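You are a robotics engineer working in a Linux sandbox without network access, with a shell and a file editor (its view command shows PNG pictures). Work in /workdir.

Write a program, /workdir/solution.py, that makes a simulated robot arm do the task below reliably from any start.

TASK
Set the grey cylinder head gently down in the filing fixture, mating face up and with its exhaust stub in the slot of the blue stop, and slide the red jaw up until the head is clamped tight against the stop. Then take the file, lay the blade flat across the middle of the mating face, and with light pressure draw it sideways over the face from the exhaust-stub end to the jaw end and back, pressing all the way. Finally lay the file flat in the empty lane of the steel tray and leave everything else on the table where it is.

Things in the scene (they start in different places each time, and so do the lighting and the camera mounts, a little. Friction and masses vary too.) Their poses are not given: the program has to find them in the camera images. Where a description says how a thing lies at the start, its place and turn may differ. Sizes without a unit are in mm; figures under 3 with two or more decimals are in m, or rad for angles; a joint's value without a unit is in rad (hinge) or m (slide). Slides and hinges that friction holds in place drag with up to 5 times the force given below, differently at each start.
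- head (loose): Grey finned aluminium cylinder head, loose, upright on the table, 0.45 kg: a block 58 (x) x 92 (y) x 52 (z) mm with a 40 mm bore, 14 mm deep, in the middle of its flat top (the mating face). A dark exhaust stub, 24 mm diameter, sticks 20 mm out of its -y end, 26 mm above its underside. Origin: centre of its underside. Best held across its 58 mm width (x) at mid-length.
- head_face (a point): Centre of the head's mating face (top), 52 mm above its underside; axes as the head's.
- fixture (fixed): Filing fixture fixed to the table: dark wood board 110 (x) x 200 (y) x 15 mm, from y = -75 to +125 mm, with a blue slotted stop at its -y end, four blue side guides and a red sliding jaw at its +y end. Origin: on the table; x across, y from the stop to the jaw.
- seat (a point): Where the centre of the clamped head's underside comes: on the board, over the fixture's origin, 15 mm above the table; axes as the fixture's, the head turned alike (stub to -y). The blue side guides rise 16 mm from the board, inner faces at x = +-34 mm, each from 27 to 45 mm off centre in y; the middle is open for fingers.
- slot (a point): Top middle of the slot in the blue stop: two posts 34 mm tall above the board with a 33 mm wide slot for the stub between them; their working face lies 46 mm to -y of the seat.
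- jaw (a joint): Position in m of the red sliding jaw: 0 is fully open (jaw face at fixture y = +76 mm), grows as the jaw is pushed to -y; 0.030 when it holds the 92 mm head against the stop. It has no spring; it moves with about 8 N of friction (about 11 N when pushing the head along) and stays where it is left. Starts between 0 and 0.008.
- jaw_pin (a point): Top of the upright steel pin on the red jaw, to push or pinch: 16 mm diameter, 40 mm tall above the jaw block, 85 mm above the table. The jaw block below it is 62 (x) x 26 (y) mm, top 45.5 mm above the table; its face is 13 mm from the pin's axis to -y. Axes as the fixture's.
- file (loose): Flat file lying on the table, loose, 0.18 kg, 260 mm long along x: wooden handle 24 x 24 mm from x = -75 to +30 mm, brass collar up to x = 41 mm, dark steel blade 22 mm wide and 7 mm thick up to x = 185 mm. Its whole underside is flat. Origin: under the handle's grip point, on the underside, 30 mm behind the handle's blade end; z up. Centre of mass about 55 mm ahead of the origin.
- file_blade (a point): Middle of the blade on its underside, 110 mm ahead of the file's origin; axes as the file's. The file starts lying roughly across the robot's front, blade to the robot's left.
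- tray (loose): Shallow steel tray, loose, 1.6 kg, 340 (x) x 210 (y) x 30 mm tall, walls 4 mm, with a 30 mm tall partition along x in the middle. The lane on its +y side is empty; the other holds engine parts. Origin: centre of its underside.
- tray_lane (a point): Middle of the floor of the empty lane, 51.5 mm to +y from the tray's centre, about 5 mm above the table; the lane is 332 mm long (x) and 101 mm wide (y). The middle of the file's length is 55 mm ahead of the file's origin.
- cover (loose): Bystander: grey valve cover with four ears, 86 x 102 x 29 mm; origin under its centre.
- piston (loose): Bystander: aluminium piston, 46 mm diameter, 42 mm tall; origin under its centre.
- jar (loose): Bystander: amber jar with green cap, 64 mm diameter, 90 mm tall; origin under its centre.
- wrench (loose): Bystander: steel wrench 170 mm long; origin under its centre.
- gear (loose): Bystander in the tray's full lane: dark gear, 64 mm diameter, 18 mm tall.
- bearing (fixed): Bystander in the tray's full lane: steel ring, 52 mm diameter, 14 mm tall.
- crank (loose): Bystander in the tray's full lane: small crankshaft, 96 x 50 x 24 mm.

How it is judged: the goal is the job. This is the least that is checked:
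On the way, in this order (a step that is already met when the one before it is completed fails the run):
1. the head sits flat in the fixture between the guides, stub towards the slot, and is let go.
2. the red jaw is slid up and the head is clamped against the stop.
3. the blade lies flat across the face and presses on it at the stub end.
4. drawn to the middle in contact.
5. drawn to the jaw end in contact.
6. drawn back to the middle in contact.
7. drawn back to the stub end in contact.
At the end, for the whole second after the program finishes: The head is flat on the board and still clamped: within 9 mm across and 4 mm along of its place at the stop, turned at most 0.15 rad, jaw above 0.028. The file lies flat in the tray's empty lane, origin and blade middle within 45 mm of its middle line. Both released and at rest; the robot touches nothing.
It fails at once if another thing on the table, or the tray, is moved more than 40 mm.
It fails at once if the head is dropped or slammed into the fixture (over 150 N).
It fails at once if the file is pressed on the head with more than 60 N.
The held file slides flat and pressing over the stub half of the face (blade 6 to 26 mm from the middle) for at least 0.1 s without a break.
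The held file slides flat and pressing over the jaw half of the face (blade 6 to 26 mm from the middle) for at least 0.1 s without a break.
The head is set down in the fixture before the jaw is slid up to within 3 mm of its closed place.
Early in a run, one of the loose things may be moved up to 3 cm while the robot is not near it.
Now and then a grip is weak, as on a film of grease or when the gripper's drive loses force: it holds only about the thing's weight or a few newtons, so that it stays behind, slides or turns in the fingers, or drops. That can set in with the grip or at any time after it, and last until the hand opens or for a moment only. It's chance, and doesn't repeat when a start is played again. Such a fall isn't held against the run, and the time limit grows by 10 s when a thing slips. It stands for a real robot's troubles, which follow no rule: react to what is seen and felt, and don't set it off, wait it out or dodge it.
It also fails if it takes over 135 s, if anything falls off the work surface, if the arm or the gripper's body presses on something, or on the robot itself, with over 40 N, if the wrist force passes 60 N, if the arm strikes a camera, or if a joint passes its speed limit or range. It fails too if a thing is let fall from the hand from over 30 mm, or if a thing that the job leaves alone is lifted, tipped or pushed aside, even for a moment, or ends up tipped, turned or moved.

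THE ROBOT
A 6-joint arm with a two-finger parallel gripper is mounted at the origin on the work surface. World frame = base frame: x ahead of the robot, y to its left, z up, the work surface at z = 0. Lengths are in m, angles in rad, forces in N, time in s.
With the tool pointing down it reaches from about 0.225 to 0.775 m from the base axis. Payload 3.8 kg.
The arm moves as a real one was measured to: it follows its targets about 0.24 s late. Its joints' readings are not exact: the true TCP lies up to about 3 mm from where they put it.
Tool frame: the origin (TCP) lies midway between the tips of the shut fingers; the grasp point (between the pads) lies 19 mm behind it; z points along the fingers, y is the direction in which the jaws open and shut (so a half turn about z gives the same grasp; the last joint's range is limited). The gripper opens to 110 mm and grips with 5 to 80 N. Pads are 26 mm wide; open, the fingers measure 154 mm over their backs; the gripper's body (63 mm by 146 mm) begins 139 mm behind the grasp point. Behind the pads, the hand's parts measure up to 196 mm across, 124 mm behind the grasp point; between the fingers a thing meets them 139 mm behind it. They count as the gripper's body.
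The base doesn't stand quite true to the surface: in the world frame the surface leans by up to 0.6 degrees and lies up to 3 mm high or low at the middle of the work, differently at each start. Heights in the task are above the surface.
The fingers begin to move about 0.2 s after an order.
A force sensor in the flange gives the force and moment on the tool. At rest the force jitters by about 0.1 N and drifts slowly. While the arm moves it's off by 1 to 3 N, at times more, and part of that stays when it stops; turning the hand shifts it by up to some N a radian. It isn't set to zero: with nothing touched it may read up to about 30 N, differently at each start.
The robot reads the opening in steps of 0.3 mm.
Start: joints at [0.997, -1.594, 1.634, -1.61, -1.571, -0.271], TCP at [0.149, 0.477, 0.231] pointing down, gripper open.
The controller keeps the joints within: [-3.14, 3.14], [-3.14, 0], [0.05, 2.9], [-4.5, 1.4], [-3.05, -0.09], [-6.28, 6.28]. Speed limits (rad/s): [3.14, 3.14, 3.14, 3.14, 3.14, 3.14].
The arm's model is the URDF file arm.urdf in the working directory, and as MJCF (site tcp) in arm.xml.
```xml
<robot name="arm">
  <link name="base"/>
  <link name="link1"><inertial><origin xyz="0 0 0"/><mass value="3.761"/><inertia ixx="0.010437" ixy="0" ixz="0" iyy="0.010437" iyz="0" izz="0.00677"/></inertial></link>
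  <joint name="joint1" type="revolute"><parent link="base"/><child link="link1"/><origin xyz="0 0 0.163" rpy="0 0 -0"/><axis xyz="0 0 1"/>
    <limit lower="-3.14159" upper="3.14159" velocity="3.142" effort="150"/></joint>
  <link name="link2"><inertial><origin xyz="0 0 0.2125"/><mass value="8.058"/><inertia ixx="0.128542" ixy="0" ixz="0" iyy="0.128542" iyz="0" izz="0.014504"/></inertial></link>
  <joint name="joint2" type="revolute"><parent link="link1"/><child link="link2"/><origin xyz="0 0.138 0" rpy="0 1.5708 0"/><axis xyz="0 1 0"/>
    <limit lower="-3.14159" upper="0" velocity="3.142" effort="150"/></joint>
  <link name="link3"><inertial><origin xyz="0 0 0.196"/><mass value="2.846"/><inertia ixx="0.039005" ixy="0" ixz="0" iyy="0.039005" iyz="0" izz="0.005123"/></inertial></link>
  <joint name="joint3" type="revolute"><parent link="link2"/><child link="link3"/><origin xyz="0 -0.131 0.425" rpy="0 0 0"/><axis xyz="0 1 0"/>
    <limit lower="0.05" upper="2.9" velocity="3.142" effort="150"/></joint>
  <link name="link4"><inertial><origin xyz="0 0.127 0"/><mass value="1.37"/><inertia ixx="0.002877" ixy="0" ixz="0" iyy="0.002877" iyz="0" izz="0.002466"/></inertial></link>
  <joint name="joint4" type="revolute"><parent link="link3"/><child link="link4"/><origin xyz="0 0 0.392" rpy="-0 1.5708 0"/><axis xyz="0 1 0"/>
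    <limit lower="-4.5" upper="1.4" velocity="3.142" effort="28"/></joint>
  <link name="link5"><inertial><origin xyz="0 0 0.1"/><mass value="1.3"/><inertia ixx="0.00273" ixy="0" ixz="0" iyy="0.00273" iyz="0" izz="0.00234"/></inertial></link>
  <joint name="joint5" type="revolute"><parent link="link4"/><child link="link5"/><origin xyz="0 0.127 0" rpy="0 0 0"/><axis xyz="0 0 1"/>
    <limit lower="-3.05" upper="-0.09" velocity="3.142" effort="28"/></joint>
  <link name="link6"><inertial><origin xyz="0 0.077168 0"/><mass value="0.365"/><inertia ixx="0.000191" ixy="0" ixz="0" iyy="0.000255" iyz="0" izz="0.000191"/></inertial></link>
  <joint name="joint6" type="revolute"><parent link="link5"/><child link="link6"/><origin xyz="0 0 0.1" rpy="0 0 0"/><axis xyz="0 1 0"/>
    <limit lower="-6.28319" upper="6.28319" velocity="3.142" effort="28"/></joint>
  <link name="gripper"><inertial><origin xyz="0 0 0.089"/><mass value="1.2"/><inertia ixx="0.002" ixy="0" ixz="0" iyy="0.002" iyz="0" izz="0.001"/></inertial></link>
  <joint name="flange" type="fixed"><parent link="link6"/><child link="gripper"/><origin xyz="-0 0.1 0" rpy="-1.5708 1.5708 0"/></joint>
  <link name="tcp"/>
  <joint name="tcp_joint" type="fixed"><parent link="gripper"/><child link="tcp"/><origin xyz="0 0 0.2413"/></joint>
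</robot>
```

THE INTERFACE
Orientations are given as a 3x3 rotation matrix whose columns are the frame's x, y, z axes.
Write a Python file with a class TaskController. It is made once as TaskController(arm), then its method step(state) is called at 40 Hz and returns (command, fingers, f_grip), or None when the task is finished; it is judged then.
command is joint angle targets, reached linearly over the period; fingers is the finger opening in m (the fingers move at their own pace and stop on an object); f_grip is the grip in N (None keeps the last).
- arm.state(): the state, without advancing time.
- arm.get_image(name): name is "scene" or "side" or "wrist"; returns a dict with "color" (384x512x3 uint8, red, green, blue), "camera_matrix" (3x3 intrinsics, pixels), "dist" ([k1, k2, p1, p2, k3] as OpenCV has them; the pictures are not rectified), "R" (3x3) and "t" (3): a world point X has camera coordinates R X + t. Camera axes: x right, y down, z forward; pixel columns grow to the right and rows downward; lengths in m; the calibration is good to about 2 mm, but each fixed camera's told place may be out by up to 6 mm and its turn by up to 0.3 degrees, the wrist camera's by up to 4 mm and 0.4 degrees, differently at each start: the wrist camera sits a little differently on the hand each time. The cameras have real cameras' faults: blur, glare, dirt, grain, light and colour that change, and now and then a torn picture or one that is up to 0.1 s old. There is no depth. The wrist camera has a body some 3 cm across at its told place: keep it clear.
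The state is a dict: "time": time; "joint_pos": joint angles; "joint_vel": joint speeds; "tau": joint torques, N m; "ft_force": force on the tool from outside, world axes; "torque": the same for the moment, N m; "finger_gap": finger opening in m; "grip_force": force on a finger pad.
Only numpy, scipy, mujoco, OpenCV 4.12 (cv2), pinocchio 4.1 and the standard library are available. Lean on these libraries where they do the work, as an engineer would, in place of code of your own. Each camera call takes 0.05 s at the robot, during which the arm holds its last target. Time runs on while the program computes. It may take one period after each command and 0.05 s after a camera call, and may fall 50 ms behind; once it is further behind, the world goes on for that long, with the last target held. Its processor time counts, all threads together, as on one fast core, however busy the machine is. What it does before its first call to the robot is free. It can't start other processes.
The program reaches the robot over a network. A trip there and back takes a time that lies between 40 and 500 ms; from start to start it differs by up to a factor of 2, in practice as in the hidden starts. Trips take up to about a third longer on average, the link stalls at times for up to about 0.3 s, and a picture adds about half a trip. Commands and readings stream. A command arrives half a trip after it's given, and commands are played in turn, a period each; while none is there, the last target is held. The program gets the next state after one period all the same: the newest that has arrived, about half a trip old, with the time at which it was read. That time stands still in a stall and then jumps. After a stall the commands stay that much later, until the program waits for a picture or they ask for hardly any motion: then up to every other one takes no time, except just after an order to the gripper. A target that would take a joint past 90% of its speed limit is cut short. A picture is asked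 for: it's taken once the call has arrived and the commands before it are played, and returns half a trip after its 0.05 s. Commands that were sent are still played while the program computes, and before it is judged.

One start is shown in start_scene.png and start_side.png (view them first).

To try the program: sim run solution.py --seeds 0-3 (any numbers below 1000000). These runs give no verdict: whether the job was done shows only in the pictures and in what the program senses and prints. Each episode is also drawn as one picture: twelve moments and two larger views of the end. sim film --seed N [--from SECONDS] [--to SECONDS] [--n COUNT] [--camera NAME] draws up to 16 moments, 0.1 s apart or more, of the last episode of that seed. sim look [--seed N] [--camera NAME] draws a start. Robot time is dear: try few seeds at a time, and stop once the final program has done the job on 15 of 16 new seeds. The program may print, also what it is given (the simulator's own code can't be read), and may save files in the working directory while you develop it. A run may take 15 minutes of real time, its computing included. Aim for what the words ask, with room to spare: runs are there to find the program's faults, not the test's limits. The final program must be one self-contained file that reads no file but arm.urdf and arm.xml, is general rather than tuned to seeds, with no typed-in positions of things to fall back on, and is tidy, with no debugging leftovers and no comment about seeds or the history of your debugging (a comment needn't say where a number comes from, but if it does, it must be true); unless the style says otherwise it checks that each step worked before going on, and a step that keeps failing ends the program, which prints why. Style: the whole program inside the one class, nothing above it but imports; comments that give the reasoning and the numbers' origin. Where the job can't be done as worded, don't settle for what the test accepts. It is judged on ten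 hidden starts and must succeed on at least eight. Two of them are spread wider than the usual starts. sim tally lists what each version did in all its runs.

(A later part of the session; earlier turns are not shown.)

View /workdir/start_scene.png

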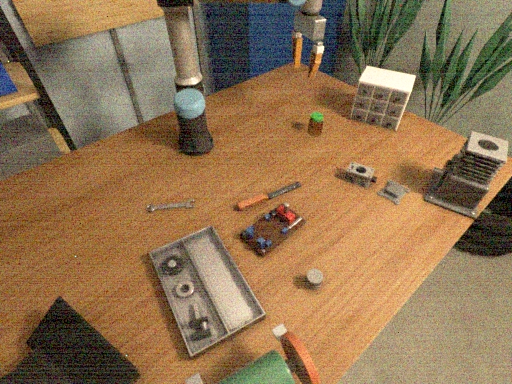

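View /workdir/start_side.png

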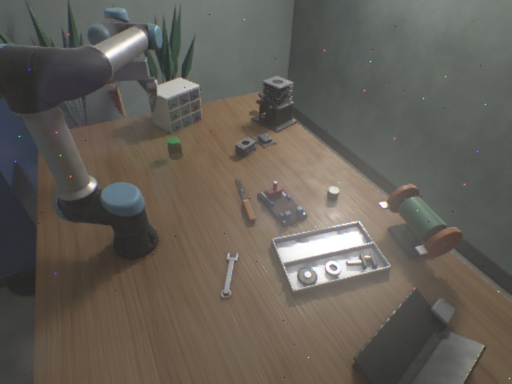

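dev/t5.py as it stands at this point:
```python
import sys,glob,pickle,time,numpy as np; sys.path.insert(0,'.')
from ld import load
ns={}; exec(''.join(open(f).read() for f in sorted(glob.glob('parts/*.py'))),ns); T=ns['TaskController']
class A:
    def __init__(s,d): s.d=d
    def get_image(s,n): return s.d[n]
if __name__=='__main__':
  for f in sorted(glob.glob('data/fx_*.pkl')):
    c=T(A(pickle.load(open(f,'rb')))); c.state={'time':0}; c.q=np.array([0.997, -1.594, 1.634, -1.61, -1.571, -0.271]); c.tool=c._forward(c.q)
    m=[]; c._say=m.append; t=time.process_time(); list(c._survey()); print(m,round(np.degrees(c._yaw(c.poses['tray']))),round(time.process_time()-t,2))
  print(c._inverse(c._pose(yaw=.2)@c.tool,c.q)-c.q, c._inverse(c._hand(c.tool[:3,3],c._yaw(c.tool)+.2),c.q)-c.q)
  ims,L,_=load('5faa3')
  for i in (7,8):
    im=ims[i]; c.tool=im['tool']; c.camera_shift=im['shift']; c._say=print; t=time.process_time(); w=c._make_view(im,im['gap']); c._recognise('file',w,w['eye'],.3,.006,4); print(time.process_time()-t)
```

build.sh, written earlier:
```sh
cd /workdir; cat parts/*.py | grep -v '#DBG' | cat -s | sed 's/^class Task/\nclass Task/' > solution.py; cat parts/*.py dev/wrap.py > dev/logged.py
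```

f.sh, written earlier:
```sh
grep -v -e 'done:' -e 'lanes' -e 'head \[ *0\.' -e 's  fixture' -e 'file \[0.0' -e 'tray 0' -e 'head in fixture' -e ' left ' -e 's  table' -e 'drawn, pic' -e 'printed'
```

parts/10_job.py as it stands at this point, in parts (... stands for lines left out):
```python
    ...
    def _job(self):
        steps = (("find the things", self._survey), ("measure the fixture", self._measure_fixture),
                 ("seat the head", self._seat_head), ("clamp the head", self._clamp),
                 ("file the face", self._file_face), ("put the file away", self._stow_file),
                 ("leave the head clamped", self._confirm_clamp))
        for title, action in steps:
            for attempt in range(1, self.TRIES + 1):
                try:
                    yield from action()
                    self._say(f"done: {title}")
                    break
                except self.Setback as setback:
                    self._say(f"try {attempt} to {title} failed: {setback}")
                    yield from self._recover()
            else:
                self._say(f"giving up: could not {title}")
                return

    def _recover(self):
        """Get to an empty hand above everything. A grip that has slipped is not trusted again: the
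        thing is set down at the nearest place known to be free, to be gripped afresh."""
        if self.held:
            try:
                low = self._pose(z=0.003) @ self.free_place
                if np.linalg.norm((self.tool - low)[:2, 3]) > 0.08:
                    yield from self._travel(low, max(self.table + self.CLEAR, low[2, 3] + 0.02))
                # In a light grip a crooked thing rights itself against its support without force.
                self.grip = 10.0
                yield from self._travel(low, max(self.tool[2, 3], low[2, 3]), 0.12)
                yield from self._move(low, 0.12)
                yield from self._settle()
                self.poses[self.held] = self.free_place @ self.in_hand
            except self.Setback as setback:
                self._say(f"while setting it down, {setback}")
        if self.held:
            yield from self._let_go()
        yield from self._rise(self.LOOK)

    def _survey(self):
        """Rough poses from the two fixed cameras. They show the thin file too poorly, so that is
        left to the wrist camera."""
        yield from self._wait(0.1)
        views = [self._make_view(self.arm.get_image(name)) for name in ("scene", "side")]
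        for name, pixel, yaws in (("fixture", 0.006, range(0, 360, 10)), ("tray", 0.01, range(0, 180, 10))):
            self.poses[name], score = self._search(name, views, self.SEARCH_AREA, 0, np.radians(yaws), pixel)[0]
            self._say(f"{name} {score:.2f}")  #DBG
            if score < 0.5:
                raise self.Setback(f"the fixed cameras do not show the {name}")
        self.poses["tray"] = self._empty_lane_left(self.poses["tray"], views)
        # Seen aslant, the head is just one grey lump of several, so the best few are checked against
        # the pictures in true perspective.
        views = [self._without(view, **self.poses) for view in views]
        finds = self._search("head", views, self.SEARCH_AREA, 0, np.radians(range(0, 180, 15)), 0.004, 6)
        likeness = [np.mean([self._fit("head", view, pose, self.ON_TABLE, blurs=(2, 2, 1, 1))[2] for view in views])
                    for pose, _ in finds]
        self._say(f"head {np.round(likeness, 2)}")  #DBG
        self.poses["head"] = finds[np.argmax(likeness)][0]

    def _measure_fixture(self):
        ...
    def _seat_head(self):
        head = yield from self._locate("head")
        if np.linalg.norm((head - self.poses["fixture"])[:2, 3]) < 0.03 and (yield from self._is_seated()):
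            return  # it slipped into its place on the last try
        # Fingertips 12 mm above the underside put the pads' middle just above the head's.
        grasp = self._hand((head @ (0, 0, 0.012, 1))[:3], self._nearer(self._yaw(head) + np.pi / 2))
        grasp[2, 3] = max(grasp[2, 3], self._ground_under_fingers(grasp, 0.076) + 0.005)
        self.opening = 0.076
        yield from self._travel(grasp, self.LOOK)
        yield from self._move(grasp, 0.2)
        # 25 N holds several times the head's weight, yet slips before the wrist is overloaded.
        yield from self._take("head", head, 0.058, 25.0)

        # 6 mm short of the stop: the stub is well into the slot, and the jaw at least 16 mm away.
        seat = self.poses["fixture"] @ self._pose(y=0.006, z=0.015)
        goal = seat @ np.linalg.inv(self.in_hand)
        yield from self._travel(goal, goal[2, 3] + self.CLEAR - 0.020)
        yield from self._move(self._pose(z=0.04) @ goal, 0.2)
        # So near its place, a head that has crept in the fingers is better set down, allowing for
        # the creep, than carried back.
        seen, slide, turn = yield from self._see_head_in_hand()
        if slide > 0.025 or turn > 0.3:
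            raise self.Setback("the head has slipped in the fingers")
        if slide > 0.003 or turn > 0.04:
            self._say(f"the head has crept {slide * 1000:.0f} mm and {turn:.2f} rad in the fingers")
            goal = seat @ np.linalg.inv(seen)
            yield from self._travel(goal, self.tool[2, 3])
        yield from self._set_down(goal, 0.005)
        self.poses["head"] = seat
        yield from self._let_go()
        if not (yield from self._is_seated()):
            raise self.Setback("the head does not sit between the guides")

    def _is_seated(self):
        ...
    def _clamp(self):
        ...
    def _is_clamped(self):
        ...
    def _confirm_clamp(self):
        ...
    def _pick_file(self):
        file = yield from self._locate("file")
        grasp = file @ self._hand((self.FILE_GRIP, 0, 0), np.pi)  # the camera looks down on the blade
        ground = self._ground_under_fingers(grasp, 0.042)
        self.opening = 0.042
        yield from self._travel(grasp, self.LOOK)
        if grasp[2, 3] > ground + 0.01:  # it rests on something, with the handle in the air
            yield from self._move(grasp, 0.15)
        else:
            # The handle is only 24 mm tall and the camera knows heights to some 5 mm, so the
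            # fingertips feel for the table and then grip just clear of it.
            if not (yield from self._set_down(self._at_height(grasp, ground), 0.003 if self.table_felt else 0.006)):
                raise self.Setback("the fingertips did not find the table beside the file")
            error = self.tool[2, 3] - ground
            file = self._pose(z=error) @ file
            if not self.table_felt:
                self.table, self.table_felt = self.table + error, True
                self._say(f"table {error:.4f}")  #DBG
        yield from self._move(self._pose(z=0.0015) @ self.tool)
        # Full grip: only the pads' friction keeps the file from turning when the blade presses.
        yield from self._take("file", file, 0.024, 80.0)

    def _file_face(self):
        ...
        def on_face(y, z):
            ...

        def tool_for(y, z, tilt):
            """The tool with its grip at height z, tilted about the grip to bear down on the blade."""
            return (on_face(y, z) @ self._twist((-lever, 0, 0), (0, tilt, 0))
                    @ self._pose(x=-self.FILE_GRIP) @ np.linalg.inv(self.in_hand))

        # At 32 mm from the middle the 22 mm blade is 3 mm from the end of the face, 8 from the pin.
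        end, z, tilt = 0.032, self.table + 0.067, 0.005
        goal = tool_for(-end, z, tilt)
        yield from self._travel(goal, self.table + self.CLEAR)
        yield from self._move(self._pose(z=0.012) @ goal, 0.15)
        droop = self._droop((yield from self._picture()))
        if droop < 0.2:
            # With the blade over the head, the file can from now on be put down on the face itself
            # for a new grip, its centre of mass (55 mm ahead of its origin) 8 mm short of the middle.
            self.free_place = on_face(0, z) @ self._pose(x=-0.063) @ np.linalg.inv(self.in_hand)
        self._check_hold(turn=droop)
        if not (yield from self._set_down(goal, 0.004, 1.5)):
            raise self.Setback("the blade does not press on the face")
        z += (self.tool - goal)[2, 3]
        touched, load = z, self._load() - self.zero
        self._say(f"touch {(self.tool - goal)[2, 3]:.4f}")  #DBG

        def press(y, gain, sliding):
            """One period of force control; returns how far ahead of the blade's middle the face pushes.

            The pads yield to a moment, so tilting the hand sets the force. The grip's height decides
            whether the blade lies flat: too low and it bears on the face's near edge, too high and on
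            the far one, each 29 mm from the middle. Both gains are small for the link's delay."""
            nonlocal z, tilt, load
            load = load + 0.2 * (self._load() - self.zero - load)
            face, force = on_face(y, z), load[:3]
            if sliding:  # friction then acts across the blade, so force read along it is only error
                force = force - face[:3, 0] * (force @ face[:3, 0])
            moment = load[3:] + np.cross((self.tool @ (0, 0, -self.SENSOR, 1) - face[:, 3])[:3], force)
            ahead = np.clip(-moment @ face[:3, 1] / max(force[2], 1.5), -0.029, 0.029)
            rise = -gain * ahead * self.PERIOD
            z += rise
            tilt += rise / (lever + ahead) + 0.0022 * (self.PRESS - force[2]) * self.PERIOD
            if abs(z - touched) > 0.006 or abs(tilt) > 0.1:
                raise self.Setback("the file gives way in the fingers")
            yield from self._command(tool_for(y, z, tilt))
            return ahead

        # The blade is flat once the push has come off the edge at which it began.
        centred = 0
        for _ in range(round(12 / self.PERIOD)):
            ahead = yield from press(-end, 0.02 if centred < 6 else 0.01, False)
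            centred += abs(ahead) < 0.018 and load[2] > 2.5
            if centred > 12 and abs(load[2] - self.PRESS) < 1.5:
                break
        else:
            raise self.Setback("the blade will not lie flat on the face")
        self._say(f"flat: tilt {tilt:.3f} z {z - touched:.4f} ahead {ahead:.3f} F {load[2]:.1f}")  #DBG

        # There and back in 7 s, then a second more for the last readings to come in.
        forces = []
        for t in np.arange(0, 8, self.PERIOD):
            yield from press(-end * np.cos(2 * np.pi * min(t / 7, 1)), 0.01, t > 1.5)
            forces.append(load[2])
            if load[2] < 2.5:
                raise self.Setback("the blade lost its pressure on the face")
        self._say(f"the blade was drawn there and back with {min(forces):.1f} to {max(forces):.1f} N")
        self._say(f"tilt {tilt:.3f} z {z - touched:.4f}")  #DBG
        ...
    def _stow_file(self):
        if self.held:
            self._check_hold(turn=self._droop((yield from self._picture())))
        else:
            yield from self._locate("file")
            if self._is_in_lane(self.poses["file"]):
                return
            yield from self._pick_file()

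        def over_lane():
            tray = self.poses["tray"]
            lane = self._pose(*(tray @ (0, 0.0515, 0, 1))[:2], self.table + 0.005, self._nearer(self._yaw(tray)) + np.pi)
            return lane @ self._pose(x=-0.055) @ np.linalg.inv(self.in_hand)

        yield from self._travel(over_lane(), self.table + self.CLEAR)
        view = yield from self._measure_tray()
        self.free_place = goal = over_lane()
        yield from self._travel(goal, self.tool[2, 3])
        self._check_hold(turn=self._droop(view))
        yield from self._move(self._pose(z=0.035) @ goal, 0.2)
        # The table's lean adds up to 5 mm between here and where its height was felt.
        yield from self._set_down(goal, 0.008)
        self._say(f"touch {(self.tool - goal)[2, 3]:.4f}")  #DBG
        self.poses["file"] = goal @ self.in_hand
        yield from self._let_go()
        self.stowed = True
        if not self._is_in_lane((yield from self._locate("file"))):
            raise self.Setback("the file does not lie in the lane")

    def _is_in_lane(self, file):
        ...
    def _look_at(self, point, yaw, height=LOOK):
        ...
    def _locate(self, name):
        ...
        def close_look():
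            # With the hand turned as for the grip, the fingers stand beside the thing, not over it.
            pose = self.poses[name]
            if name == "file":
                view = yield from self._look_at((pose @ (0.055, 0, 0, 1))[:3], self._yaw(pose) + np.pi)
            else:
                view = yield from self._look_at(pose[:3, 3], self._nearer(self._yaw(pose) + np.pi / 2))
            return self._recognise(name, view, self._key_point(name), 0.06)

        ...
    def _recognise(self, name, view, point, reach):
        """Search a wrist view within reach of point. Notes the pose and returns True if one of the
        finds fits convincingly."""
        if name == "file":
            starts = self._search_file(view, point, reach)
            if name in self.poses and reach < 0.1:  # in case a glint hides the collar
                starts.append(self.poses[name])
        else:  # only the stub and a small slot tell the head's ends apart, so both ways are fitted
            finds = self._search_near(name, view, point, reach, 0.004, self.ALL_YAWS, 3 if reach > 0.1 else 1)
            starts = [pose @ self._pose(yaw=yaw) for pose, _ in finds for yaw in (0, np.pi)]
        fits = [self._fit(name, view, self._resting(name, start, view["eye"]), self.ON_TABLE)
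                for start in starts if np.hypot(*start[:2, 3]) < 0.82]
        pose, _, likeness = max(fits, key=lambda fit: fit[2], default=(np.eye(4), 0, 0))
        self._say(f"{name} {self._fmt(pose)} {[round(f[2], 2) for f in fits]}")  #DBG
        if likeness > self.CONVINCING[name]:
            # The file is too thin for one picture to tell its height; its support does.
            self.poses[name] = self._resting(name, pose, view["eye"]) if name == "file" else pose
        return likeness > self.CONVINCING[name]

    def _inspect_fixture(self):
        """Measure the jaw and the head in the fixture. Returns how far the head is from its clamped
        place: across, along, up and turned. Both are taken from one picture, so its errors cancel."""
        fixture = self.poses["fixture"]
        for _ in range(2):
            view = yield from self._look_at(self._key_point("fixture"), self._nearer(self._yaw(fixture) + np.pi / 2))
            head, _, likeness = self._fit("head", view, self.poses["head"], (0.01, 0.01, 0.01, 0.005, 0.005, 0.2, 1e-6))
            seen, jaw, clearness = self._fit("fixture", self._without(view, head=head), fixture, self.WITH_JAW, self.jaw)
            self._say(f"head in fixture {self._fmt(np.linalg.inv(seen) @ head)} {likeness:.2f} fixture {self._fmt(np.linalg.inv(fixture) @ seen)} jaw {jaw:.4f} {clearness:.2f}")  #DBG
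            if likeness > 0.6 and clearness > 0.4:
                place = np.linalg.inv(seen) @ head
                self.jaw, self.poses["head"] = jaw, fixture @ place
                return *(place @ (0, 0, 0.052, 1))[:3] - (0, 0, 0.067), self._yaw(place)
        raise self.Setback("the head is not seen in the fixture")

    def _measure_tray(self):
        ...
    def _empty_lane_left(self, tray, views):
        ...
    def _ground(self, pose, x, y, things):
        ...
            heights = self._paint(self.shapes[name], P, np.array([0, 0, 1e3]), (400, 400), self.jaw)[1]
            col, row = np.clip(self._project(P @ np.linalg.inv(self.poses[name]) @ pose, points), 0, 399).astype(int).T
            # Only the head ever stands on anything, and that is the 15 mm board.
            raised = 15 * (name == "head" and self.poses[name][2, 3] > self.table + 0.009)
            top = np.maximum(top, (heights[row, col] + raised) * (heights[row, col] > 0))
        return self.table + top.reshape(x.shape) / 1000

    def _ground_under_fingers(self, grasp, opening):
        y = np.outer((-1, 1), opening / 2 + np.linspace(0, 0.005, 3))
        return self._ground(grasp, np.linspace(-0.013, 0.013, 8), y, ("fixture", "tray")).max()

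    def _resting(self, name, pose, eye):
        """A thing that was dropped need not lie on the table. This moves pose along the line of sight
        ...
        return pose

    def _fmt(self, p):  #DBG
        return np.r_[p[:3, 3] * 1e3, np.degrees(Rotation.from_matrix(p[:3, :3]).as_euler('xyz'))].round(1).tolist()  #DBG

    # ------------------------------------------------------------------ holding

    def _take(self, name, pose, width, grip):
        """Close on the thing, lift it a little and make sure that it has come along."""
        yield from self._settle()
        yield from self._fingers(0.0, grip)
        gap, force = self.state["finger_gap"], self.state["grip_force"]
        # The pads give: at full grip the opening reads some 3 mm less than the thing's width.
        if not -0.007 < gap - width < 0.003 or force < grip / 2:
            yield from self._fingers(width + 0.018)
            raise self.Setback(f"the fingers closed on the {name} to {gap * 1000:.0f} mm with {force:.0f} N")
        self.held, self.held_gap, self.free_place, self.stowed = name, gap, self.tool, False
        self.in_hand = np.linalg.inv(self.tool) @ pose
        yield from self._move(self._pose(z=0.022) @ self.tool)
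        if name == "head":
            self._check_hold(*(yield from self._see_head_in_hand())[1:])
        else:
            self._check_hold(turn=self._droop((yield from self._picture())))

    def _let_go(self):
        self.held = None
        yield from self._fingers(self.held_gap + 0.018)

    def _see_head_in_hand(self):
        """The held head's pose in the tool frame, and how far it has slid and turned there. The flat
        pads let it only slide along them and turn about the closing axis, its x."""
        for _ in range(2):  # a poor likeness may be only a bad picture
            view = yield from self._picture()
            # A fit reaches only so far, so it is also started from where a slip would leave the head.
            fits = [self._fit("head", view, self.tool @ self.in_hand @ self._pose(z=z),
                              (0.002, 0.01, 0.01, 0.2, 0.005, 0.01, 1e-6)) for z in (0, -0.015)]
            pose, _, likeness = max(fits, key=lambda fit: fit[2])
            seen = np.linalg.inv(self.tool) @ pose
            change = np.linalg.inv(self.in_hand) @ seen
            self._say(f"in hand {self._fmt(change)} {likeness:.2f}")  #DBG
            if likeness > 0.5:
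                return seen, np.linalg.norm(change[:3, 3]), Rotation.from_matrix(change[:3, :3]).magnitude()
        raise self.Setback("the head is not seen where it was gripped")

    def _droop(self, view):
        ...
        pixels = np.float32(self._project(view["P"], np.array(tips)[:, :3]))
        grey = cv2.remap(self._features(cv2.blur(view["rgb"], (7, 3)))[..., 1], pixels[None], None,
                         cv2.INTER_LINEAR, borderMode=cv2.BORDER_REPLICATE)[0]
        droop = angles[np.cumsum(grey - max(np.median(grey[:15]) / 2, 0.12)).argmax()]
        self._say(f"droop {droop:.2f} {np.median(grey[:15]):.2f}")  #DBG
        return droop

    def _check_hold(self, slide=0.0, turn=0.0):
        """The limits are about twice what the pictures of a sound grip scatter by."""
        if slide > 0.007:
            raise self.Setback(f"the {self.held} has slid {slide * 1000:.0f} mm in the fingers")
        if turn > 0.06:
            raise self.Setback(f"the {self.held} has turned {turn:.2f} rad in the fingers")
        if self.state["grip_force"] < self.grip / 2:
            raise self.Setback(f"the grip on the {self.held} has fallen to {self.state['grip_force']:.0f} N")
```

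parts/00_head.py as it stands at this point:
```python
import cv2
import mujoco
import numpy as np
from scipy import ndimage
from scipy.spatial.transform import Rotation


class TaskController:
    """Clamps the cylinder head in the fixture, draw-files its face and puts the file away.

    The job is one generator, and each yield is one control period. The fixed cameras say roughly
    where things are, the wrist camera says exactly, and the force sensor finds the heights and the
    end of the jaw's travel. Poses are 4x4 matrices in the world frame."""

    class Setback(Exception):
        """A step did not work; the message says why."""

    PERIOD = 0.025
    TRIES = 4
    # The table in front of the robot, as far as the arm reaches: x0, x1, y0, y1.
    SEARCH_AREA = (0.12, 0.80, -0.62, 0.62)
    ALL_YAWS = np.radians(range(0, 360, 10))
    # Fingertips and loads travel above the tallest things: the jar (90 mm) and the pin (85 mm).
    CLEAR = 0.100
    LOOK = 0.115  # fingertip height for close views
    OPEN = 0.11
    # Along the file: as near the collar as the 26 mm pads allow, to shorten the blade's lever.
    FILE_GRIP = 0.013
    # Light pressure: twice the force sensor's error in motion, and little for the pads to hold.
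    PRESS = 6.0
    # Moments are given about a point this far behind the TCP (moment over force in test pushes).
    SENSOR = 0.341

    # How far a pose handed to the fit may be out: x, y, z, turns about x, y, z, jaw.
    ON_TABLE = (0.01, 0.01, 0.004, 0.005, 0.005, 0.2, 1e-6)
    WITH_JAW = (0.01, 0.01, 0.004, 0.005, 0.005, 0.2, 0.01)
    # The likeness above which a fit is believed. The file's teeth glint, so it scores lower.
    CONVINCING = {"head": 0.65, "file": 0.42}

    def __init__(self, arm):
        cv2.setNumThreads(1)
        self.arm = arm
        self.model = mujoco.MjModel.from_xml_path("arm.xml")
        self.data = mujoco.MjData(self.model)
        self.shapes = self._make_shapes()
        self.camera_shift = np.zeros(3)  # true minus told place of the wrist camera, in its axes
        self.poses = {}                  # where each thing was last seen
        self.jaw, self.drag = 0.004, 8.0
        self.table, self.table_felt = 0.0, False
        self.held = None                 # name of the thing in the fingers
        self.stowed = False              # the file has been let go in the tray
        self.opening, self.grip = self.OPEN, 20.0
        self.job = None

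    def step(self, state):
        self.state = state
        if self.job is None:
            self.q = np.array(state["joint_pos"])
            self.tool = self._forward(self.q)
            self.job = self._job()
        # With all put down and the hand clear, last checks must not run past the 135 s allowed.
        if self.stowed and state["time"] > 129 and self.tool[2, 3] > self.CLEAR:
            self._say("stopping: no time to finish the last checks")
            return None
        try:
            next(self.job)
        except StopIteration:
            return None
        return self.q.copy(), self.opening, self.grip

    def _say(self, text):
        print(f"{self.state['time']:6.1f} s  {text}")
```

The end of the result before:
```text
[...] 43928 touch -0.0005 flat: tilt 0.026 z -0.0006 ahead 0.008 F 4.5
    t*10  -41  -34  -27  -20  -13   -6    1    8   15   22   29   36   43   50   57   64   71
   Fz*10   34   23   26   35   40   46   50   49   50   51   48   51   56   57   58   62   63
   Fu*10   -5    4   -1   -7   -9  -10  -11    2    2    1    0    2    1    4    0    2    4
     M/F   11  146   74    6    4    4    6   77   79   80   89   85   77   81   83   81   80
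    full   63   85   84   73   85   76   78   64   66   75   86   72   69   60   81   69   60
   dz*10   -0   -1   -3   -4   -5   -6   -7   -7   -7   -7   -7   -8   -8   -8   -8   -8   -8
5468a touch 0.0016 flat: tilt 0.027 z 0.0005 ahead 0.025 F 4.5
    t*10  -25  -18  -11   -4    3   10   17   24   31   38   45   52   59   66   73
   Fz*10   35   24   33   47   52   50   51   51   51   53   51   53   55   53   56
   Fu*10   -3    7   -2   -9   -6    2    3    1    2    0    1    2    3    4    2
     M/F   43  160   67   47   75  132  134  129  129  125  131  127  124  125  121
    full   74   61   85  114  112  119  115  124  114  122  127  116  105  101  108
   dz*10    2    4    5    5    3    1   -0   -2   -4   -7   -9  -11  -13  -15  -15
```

```bash
cd /workdir; python - <<'E'
s=open('parts/10_job.py').read()
def rep(a,b):
    global s
    assert a in s,a
    s=s.replace(a,b)
rep('''        end, z, tilt = 0.032, self.table + 0.067, 0.005
''','''        # Until it is borne by the face the blade sags a little, so the tip starts 0.01 rad high.
        end, z, tilt = 0.032, self.table + 0.067, -0.01
''')
rep('''            centred += abs(ahead) < 0.018 and load[2] > 2.5
            if centred > 12 and abs(load[2] - self.PRESS) < 1.5:''','''            centred += abs(ahead) < 0.018 and load[2] > 4.0
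            if centred > 16 and abs(load[2] - self.PRESS) < 1.5:''')
rep("0.01, t > 1.5)","0.012, t > 1.5)")
open('parts/10_job.py','w').write(s)
E
sh dev/build.sh
cat > dev/inject.py <<'E'

_Logged = TaskController
class TaskController(_Logged):
    """Emulates a slip: MODE = (thing, condition on the controller, kind)."""
    t0 = None; over = False
    def step(s, st):
        name, cond, kind = MODE
        if s.t0 is None and s.held == name and cond(s, st): s.t0 = st['time']; print('INJECT', st['time'])
        if s.t0 is not None and s.held is None: s.over = True
        act = s.t0 is not None and not s.over
        if act and st['grip_force'] > 1: st = dict(st, grip_force=s.grip)
        r = super().step(st)
        if r is not None and act:
            if kind == 'weak': r = r[0], r[1], 5.0
            if kind == 'drop' and st['time'] < s.t0 + 0.3: r = r[0], s.held_gap + 0.004, r[2]
        return r
E
mk(){ (cat dev/logged.py; echo "MODE = $2"; cat dev/inject.py) > dev/inj_$1.py; }
mk a "('file', lambda s,st: s.tool[2,3]>.09, 'weak')"
mk b "('file', lambda s,st: s.tool[2,3]<.072 and s.tool[2,3]>.06 and abs((np.linalg.inv(s.poses['fixture'])@s.tool)[1,3])<.005 and abs((np.linalg.inv(s.poses['fixture'])@s.tool)[0,3])<.11 and st['time']>58, 'weak')"
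mk c "('head', lambda s,st: s.tool[2,3]>.09 and np.linalg.norm((s.tool-s.free_place)[:2,3])>.06, 'drop')"
(sim run dev/inj_a.py --seeds 30 > data/a.txt; sim run dev/inj_b.py --seeds 31 > data/b.txt; sim run dev/inj_c.py --seeds 32 > data/c.txt); cat data/[abc].txt | sh dev/f.sh; ls -t pics | head -3
```

```text
seed 30: ran (119.43 s, 2.17 s of it while the program computed)
  peaks (forces smoothed over 0.04 s; joint_speed as a share of its limit): {'wrist_N': 31.02, 'joint_speed': 0.77}
    id 75571
       4.7 s  file [578.6, 182.7, 29.1, 0.1, -21.3, 107.5] [0.11, 0.13, 0.21, 0.28]
       9.1 s  file [542.0, -59.6, 0.5, 0.1, -0.0, 98.6] [0.73, 0.29, 0.25, 0.21]
      12.2 s  head [518.4, 279.4, -3.5, -0.0, -0.0, -123.6] [0.95, 0.78]
      17.5 s  in hand [0.2, 0.1, 0.3, 1.6, 0.0, 0.0] 0.75
      22.2 s  in hand [-0.4, 0.3, 0.5, 1.3, 0.0, 0.1] 0.82
      38.5 s  the jaw dragged with 13 N and was pushed up with 24 N
      43.5 s  file [541.8, -63.4, -2.4, 0.0, 0.0, 98.5] [0.6, 0.59]
      51.4 s  droop 0.04 0.55
    INJECT 52.6667
      55.4 s  droop 0.05 0.56
      59.3 s  touch -0.0001
      71.3 s  try 1 to file the face failed: the blade will not lie flat on the face
      75.5 s  file [609.8, 72.8, 65.1, 0.0, -0.0, 1.0] [0.75, 0.22, 0.29, 0.75]
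      80.0 s  droop 0.02 0.53
      82.7 s  droop 0.01 0.57
      86.8 s  touch -0.0011
      91.7 s  flat: tilt 0.034 z -0.0001 ahead -0.001 F 5.5
      99.7 s  the blade was drawn there and back with 4.5 to 6.7 N
      99.7 s  tilt 0.040 z -0.0001
     100.7 s  droop 0.02 0.56
     104.3 s  tray [540.0, -450.0, 0.0, 0.0, 0.0, 0.0] [537.7, -453.6, -4.6, -0.1, -0.2, -0.2] 0.54
     105.4 s  droop 0.00 0.60
     111.0 s  touch 0.0005
     113.4 s  file [483.4, -401.8, 4.0, -0.0, -0.1, -0.0] [0.51, 0.83, 0.24, 0.83]
     113.4 s  ends [[-0.129, 0.052, 0.005], [0.131, 0.052, 0.005]]
1 run
seed 31: ran (113.64 s, 2.02 s of it while the program computed)
  peaks (forces smoothed over 0.04 s; joint_speed as a share of its limit): {'wrist_N': 31.56, 'joint_speed': 0.77}
    id 418d4
       4.5 s  file [507.9, 72.7, 1.6, 0.0, 0.0, 113.9] [0.73, 0.2, 0.15, 0.05]
      11.9 s  head [354.2, 259.0, 1.7, 0.0, -0.0, 120.2] [0.84, 0.8]
      17.0 s  in hand [-1.6, -0.8, -0.6, -1.5, 0.0, -0.1] 0.78
      21.1 s  in hand [-1.4, -1.1, -1.0, -1.4, -0.1, 0.1] 0.79
      36.2 s  the jaw dragged with 14 N and was pushed up with 25 N
      40.7 s  file [501.6, 69.0, 0.3, 0.1, 0.1, 113.9] [0.63, 0.65]
      49.0 s  droop 0.01 0.57
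      54.9 s  droop 0.00 0.66
      58.0 s  touch 0.0016
      63.7 s  flat: tilt -0.004 z -0.0016 ahead 0.014 F 7.2
    INJECT 65.35
      66.0 s  try 1 to file the face failed: the blade lost its pressure on the face
      69.6 s  file [603.0, 65.3, 67.5, -0.0, -0.0, -1.7] [0.63, 0.21, 0.17, 0.25, 0.64]
      74.2 s  droop 0.00 0.64
      76.8 s  droop 0.00 0.66
      81.3 s  touch -0.0021
      86.0 s  flat: tilt 0.038 z 0.0007 ahead -0.010 F 5.2
      94.0 s  the blade was drawn there and back with 4.1 to 6.6 N
      94.0 s  tilt 0.041 z 0.0005
      95.0 s  droop 0.00 0.66
      98.1 s  tray [520.0, -340.0, 0.0, 0.0, 0.0, 0.0] [527.1, -334.2, -1.9, -0.0, -0.0, -5.2] 0.46
      99.1 s  droop 0.00 0.69
     105.6 s  touch -0.0036
     108.0 s  file [476.6, -276.9, 5.2, 0.0, 0.0, -4.8] [0.57, 0.33, 0.56]
     108.0 s  ends [[-0.13, 0.052, 0.005], [0.13, 0.054, 0.005]]
1 run
seed 32: ran (54.33 s, 1.83 s of it while the program computed)
  peaks (forces smoothed over 0.04 s; joint_speed as a share of its limit): {'wrist_N': 5.24, 'joint_speed': 0.77}
    id 5b6c3
       4.4 s  file [512.4, 34.2, 0.1, 0.1, -0.0, 81.0] [0.79]
      11.4 s  head [521.8, 292.9, 4.5, -0.0, -0.1, 127.3] [0.89, 0.79]
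      16.1 s  in hand [-0.4, -0.6, -1.3, -1.0, -0.0, -0.2] 0.77
    INJECT 17.775
      18.8 s  try 1 to seat the head failed: the head slipped out of the fingers
      20.5 s  head [558.9, 157.0, -0.7, -0.0, 0.0, 158.7] [0.21, 0.14]
      24.9 s  head [587.6, 196.7, 5.8, 0.1, 0.0, 89.8] [0.89, 0.84, 0.02, 0.11, 0.19, 0.17]
      27.4 s  head [584.6, 195.4, 8.5, 0.2, 0.0, 91.1] [0.93, 0.85]
      32.2 s  in hand [0.4, 4.4, -0.7, 4.8, 0.0, -0.1] 0.89
      32.2 s  try 2 to seat the head failed: the head has turned 0.08 rad in the fingers
      36.2 s  head [584.4, 195.1, 8.4, 0.2, 0.0, 91.0] [0.93, 0.85]
      40.9 s  in hand [0.4, 4.2, -0.6, 4.7, 0.0, -0.0] 0.89
      40.9 s  try 3 to seat the head failed: the head has turned 0.08 rad in the fingers
      45.1 s  head [584.0, 194.8, 8.4, 0.2, 0.0, 91.0] [0.93, 0.85]
      49.8 s  in hand [0.4, 4.3, -0.6, 4.7, 0.0, 0.0] 0.88
      49.8 s  try 4 to seat the head failed: the head has turned 0.08 rad in the fingers
      52.6 s  giving up: could not seat the head
1 run
film_44_32.png
film_43_31.png
film_42_30.png
```

```bash
cd /workdir; cat > dev/t10.py <<'E'
from t5 import *
import cv2
o=[]
for f in sorted(glob.glob('data/run_*.pkl')):
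    try: ims,L,ms=load(f)
    except Exception: continue
    c=T(None)
    for t,m in ms:
        if not m.startswith('head [') or m.count('[')<2: continue
        im=min(ims,key=lambda i:abs(i['time']-t)); c.camera_shift=im['shift']; w=c._make_view(im,im['gap']); p=eval(m[5:m.index(']')+1]); pose=c._pose(*np.array(p[:3])/1e3,np.radians(p[5]))
        top,_=c._top_view({**w,'P':w['P']@pose},(-.04,.04,-.075,.075),.052,.0007)
        b=c._top_view({**w,'P':w['P']@pose},(-.008,.008,-.04,.04),.052,.001)[0].mean((1,2))
        dip=lambda b: 1-b[69:76].min()/min(b[63:68].max(),b[77:].max())
        print(f[9:14],t,m[m.index(']')+1:],round(dip(b),2),round(dip(b[::-1]),2)); o.append(np.clip(top,0,255).astype('u1')[...,::-1])
while len(o)%14: o.append(o[0]*0)
cv2.imwrite('pics/o1.png',np.vstack([np.hstack(o[i:i+14]) for i in range(0,len(o),14)]))
E
python dev/t10.py
```

View /workdir/pics/o1.png

View /workdir/pics/film_44_32.png

```text
0db6b 11.8417  [0.93, 0.76] 0.58 0.0
17ab6 10.625  [0.93, 0.77] 0.72 0.03
32f5e 11.6667  [0.92, 0.76] 0.66 0.01
418d4 11.875  [0.84, 0.8] 0.23 -0.01
43928 11.9833  [0.95, 0.85] 0.57 0.01
5468a 12.0333  [0.96, 0.84] 0.43 0.0
5b6c3 11.3917  [0.89, 0.79] 0.68 -0.05
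5b6c3 20.4667  [0.21, 0.14] 0.08 -0.12
5b6c3 24.875  [0.89, 0.84, 0.02, 0.11, 0.19, 0.17] 0.52 0.0
5b6c3 27.375  [0.93, 0.85] 0.66 -0.0
5b6c3 36.2  [0.93, 0.85] 0.67 0.01
5b6c3 45.0583  [0.93, 0.85] 0.66 0.0
5faa3 9.9833  0.92 [0.96, 0.86] 0.49 0.0
7350a 10.5917  [0.94, 0.75] 0.58 -0.0
7350a 18.375  [0.93, 0.74] 0.57 -0.02
75571 12.15  [0.95, 0.78] 0.54 -0.02
8476e 10.6917  [0.94, 0.77] 0.52 -0.02
9fec7 11.1667  [0.94, 0.75] 0.57 -0.01
9fec7 21.6833  [0.95, 0.76] 0.59 -0.02
c9370 9.9833  [0.96, 0.79] 0.54 -0.0
ca8a8 11.725  [0.93, 0.77] 0.72 0.01
e40ba 11.7667  [0.87, 0.8] 0.51 -0.0
ee619 9.8833  [0.95, 0.86] 0.56 -0.0
fbf91 10.6917  [0.82, 0.74] 0.53 0.01
```

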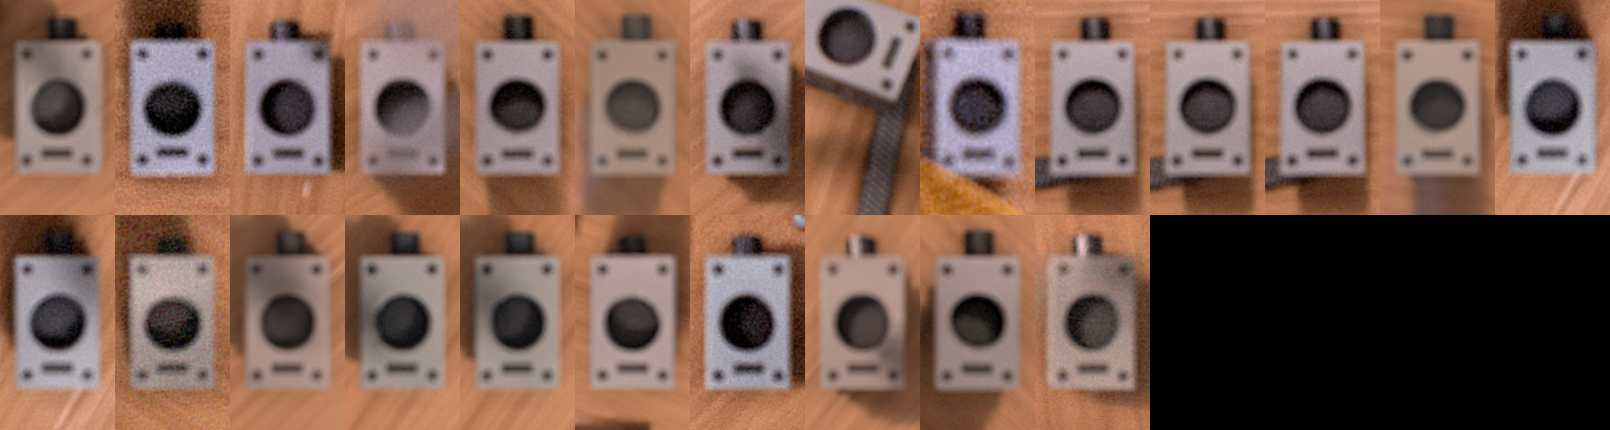

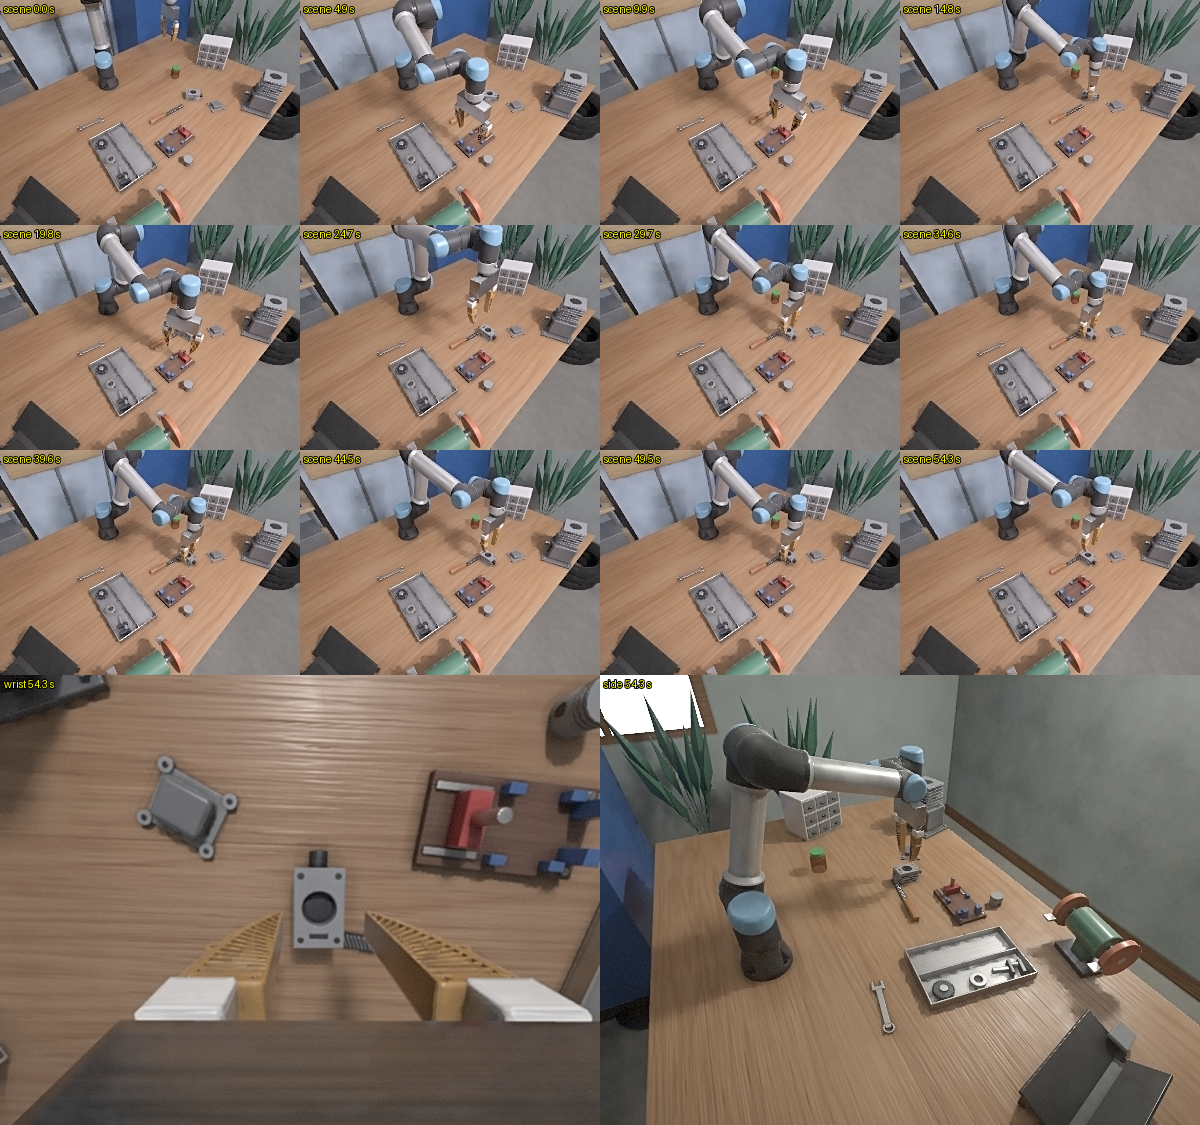

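```bash
cd /workdir; python - <<'E'
s=open('parts/10_job.py').read()
def rep(a,b):
    global s
    assert a in s,a
    s=s.replace(a,b)
def between(a,b,new):
    global s
    i=s.index(a); j=s.index(b,i); s=s[:i]+new+s[j:]
between('''            for attempt in range(1''','''    def _recover''','''            for attempt in range(1, self.TRIES + 1):
                try:
                    yield from action()
                    self._say(f"done: {title}")
                    break
                except self.Setback as setback:
                    self._say(f"try {attempt} to {title} failed: {setback}")
                    yield from self._recover()
            else:
                self._say(f"giving up: could not {title}")
                return

''')
between('''        if self.held:
            try:
                low''','''    def _survey''','''        for action in (self._put_back, lambda: self._rise(self.LOOK)):
            try:
                yield from action()
            except self.Setback as setback:
                self._say(f"while recovering, {setback}")

    def _put_back(self):
        if not self.held:
            return
        low = self._pose(z=0.003) @ self.free_place
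        if np.linalg.norm((self.tool - low)[:2, 3]) > 0.08:
            yield from self._travel(low, self.table + self.CLEAR)
        # In a light grip a crooked thing rights itself against its support without force.
        self.grip = 10.0
        yield from self._travel(low, max(self.tool[2, 3], low[2, 3]), 0.12)
        yield from self._move(low, 0.12)
        yield from self._settle()
        self.poses[self.held] = self.free_place @ self.in_hand
        yield from self._let_go()

''')
rep('''        yield from self._take("head", head, 0.058, 25.0)
''','''        yield from self._take("head", head, 0.058, 25.0, 0.022)
        seen, slide, turn = yield from self._see_head_in_hand()
        self._check_hold(slide > 0.007 or turn > 0.3)
        if turn > 0.04:  # it came along but is tilted, so it lay tilted: the hand will allow for that
            self.in_hand = seen
''')
rep('''        if slide > 0.025 or turn > 0.3:
            raise self.Setback("the head has slipped in the fingers")
        if slide > 0.003 or''','''        if slide > 0.025 or turn > 0.3:
            raise self.Setback("the head has slipped in the fingers")
        if slide > 0.004 or''')
rep('''        yield from self._take("file", file, 0.024, 80.0)
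''','''        yield from self._take("file", file, 0.024, 80.0, 0.028)
        self._check_hold(self._droop((yield from self._picture())) > self.DROOP)
''')
rep("self._check_hold(turn=droop)","self._check_hold(droop > self.DROOP)")
rep("            self._check_hold(turn=self._droop((yield from self._picture())))\n        else:\n            yield from self._locate","            self._check_hold(self._droop((yield from self._picture())) > self.DROOP)\n        else:\n            yield from self._locate")
rep("self._check_hold(turn=self._droop(view))","self._check_hold(self._droop(view) > self.DROOP)")
rep('''width, grip):
        """Close on the thing, lift it a little and make sure that it has come along."""''','''width, grip, lift):
        """Close on the thing and lift it a little: far enough to see whether it comes along."""''')
between('''        yield from self._move(self._pose(z=0.022)''','''    def _let_go''','''        yield from self._move(self._pose(z=lift) @ self.tool)

''')
rep('''            change = np.linalg.inv(self.in_hand) @ seen
''','''            change = np.linalg.inv(self.in_hand) @ seen
            face = np.array([0, 0, 0.052, 1])
''')
rep("np.linalg.norm(change[:3, 3]), Rot","np.linalg.norm(change @ face - face), Rot")
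between('''    def _check_hold''','''        if self.state["grip_force"] <''','''    def _check_hold(self, slipped):
        if slipped:
            raise self.Setback(f"the {self.held} has slipped in the fingers")
''')
rep('''self._ground_under_fingers(grasp, 0.076)''','''self._ground_under_fingers("head", grasp, 0.076)''')
rep('''self._ground_under_fingers(grasp, 0.042)''','''self._ground_under_fingers("file", grasp, 0.042)''')
rep("def _ground_under_fingers(self, grasp, opening):","def _ground_under_fingers(self, name, grasp, opening):")
rep('''y, ("fixture", "tray")).max()''','''y, set(self.poses) - {name}).max()''')
between('''        # The file's handle is much like''','''        self._say(f"{name} {self._fmt(pose)} {[round''','''        pose, _, likeness = max(fits, key=lambda fit: fit[2] + self._right_way_round(name, view, fit[0]),
                                default=(np.eye(4), 0, 0))
''')
rep('''    def _inspect_fixture''','''    def _right_way_round(self, name, view, pose):
        """A bonus on the likeness for the sign that a thing's ends have not been mixed up."""
        if name == "file":  # it points as it last did: at first, to the robot's left
            return 0.05 * pose[:2, 0] @ (self.poses[name][:2, 0] if name in self.poses else (0, 1))
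        # The head has a dark slot across its face, 32 mm from the middle, at the end without the stub.
        strip = self._top_view({**view, "P": view["P"] @ pose}, (-0.008, 0.008, 0.023, 0.040), 0.052, 0.001)[0].mean((1, 2))
        return 0.3 * np.clip(1 - strip[6:13].min() / max(min(strip[:5].max(), strip[14:].max()), 1), 0, 0.5)

    def _inspect_fixture''')
rep("self._key_point(name), 0.06)","self._key_point(name), 0.09)")
rep("range(round(12 / self.PERIOD))","range(round(10 / self.PERIOD))")
open('parts/10_job.py','w').write(s)
s=open('parts/00_head.py').read()
rep("CLEAR = 0.100","CLEAR = 0.105"); rep("LOOK = 0.115","LOOK = 0.115")
rep('''    # Light pressure''','''    # The file's sag (rad) that means a slip. Sound grips were seen at up to 0.05; a blade left on the
    # table by the 28 mm trial lift makes 0.16.
    DROOP = 0.085
    # Light pressure''')
open('parts/00_head.py','w').write(s)
E
sh dev/build.sh
mk(){ (cat dev/logged.py; echo "MODE = $2"; cat dev/inject.py) > dev/inj_$1.py; }
mk a "('file', lambda s,st: s.tool[2,3]>.095 and np.linalg.norm((s.tool-s.free_place)[:2,3])>.05, 'drop')"
mk b "('file', lambda s,st: s.tool[2,3]>.095 and st['time']>66 and np.linalg.norm((s.tool-s.free_place)[:2,3])>.13, 'drop')"
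mk c "('head', lambda s,st: s.tool[2,3]>.09 and np.linalg.norm((s.tool-s.free_place)[:2,3])>.06, 'drop')"
(sim run dev/inj_a.py --seeds 33 > data/a.txt; sim run dev/inj_b.py --seeds 34 > data/b.txt; sim run dev/inj_c.py --seeds 32 > data/c.txt); cat data/[abc].txt | sh dev/f.sh; ls -t pics | head -3
```

```text
seed 33: ran (106.76 s, 1.97 s of it while the program computed)
  peaks (forces smoothed over 0.04 s; joint_speed as a share of its limit): {'wrist_N': 32.86, 'joint_speed': 0.76}
    id 6bc67
       4.5 s  file [454.0, 12.9, 3.4, 0.1, 0.0, 99.2] [0.86, 0.27, 0.11, 0.37]
      11.6 s  head [569.1, 337.2, -2.7, -0.1, -0.0, -134.4] [0.96, 0.78]
      16.9 s  in hand [-0.2, -1.1, -0.3, 0.2, -0.0, -0.1] 0.86
      21.7 s  in hand [-0.7, -1.3, -0.3, -0.1, -0.1, -0.0] 0.89
      37.1 s  the jaw dragged with 13 N and was pushed up with 25 N
      41.5 s  file [446.7, 9.7, -3.6, 0.0, 0.0, 99.0] [0.83, 0.85]
      48.5 s  try 1 to file the face failed: the fingers closed on the file to 22 mm with 31 N
      50.1 s  file [447.3, 9.5, -2.8, 0.0, 0.0, 99.3] [0.85, 0.87]
      57.3 s  droop 0.01 0.56
    INJECT 59.2583
      61.0 s  droop 0.07 0.61
      61.0 s  try 2 to file the face failed: the file has turned 0.07 rad in the fingers
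      65.3 s  file [524.4, -57.5, 61.8, -0.1, -0.0, -8.1] [0.74, 0.22, 0.22, 0.24, 0.74]
      69.8 s  droop 0.00 0.59
      72.4 s  droop 0.01 0.61
      76.2 s  touch -0.0007
      81.6 s  flat: tilt 0.044 z 0.0008 ahead -0.012 F 4.6
      89.7 s  the blade was drawn there and back with 3.5 to 7.0 N
      89.7 s  tilt 0.040 z -0.0002
      90.6 s  droop 0.01 0.60
      93.6 s  tray [540.0, -370.0, 0.0, 0.0, 0.0, 30.0] [538.8, -372.2, -3.7, 0.1, 0.1, 26.1] 0.54
      94.6 s  droop 0.00 0.63
      99.7 s  touch 0.0005
     101.9 s  file [466.6, -350.3, 2.2, -0.0, -0.0, 26.0] [0.69, 0.17, 0.85]
     101.9 s  ends [[-0.13, 0.052, 0.005], [0.13, 0.051, 0.005]]
1 run
seed 34: ran (111.45 s, 2.06 s of it while the program computed)
  peaks (forces smoothed over 0.04 s; joint_speed as a share of its limit): {'wrist_N': 30.54, 'joint_speed': 0.77}
    id 1d1de
       4.0 s  file [557.9, 280.0, 52.8, -0.0, -0.0, 132.8] [-0.03, 0.12]
      10.4 s  head [483.8, 386.4, -1.2, -0.0, -0.0, -113.2] [0.96, 0.78]
      15.0 s  in hand [-0.5, -1.2, -0.7, 0.0, -0.0, 0.1] 0.78
      19.4 s  in hand [-1.1, -0.7, 0.5, -0.0, -0.1, 0.2] 0.87
      25.4 s  file [505.9, 85.2, -1.0, 0.0, -0.0, -143.7] [0.19, 0.23, 0.23, 0.31]
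      34.6 s  the jaw dragged with 14 N and was pushed up with 25 N
      41.5 s  file [451.7, -121.8, -2.9, 0.0, -0.0, 91.1] [0.91]
      41.5 s  file [451.7, -121.8, -3.0, 0.0, 0.0, 91.1] [0.91]
      44.2 s  file [452.0, -121.7, -4.0, 0.0, -0.0, 91.0] [0.86, 0.86]
      51.6 s  droop 0.00 0.44
      55.4 s  droop 0.00 0.50
      58.6 s  touch 0.0003
      61.0 s  flat: tilt 0.004 z -0.0002 ahead -0.007 F 5.6
      68.9 s  the blade was drawn there and back with 4.9 to 6.6 N
      68.9 s  tilt 0.007 z -0.0003
      69.8 s  droop 0.00 0.46
    INJECT 71.2333
      72.1 s  try 1 to put the file away failed: the file slipped out of the fingers
      74.0 s  file [537.2, -147.5, -1.9, -0.0, -0.0, 0.7] [0.04]
      75.9 s  file [552.5, -65.4, -2.7, -0.0, -0.0, 9.8] [0.72]
      78.2 s  file [550.7, -61.8, -4.5, 0.0, 0.0, 9.4] [0.58, 0.58]
      78.2 s  ends [[-0.073, 0.336, -0.002], [0.184, 0.379, -0.002]]
      79.4 s  file [550.9, -61.7, -3.8, 0.0, 0.0, 9.4] [0.59, 0.59]
      85.8 s  try 2 to put the file away failed: the fingers closed on the file to 22 mm with 35 N
      87.3 s  file [550.8, -60.7, -3.9, 0.0, 0.0, 9.1] [0.59, 0.59]
      87.3 s  ends [[-0.073, 0.338, -0.002], [0.184, 0.379, -0.002]]
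      87.8 s  file [550.8, -60.6, -4.0, 0.0, 0.0, 9.1] [0.59, 0.59]
      94.5 s  droop 0.02 0.50
      97.7 s  tray [550.0, -410.0, 0.0, 0.0, 0.0, 0.0] [544.9, -408.5, -4.3, 0.1, 0.0, -8.4] 0.39
      98.8 s  droop 0.00 0.49
     103.9 s  touch -0.0011
     106.0 s  file [497.4, -349.4, 0.8, -0.1, -0.1, -9.9] [0.67, 0.46, 0.26, 0.75]
     106.0 s  ends [[-0.13, 0.054, 0.005], [0.13, 0.047, 0.005]]
1 run
seed 32: ran (54.33 s, 1.81 s of it while the program computed)
  peaks (forces smoothed over 0.04 s; joint_speed as a share of its limit): {'wrist_N': 5.28, 'joint_speed': 0.77}
    id 5b6c3
       4.5 s  file [511.7, 34.3, 0.0, 0.1, -0.0, 80.8] [0.81]
      11.4 s  head [521.8, 292.9, 4.6, -0.0, -0.1, 127.3] [0.89, 0.8]
      16.1 s  in hand [-0.5, -0.5, -1.3, -0.9, -0.0, -0.2] 0.78
    INJECT 17.7833
      18.8 s  try 1 to seat the head failed: the head slipped out of the fingers
      20.5 s  head [558.4, 157.0, -2.8, 0.0, 0.0, 159.6] [0.13, 0.04]
      24.9 s  head [591.9, 205.9, 6.5, 0.1, 0.0, 97.8] [0.93, 0.88, 0.0, 0.1, 0.2, 0.17]
      27.4 s  head [588.4, 205.0, 8.0, 0.2, 0.0, 99.1] [0.93, 0.87]
      32.3 s  in hand [0.5, 3.6, -2.7, 4.1, 0.0, -0.0] 0.88
      32.3 s  try 2 to seat the head failed: the head has turned 0.07 rad in the fingers
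      36.2 s  head [588.4, 204.5, 8.3, 0.2, 0.0, 99.0] [0.93, 0.87]
      40.9 s  in hand [0.4, 4.2, -0.7, 4.5, 0.0, 0.0] 0.87
      40.9 s  try 3 to seat the head failed: the head has turned 0.08 rad in the fingers
      45.0 s  head [588.1, 204.1, 8.2, 0.2, 0.0, 99.0] [0.93, 0.87]
      49.8 s  in hand [0.4, 4.2, -0.7, 4.5, 0.0, 0.1] 0.87
      49.8 s  try 4 to seat the head failed: the head has turned 0.08 rad in the fingers
      52.6 s  giving up: could not seat the head
1 run
film_47_32.png
film_46_34.png
film_45_33.png
Traceback (most recent call last):
  File "<stdin>", line 83, in <module>
  File "<stdin>", line 8, in between
ValueError: substring not found
```

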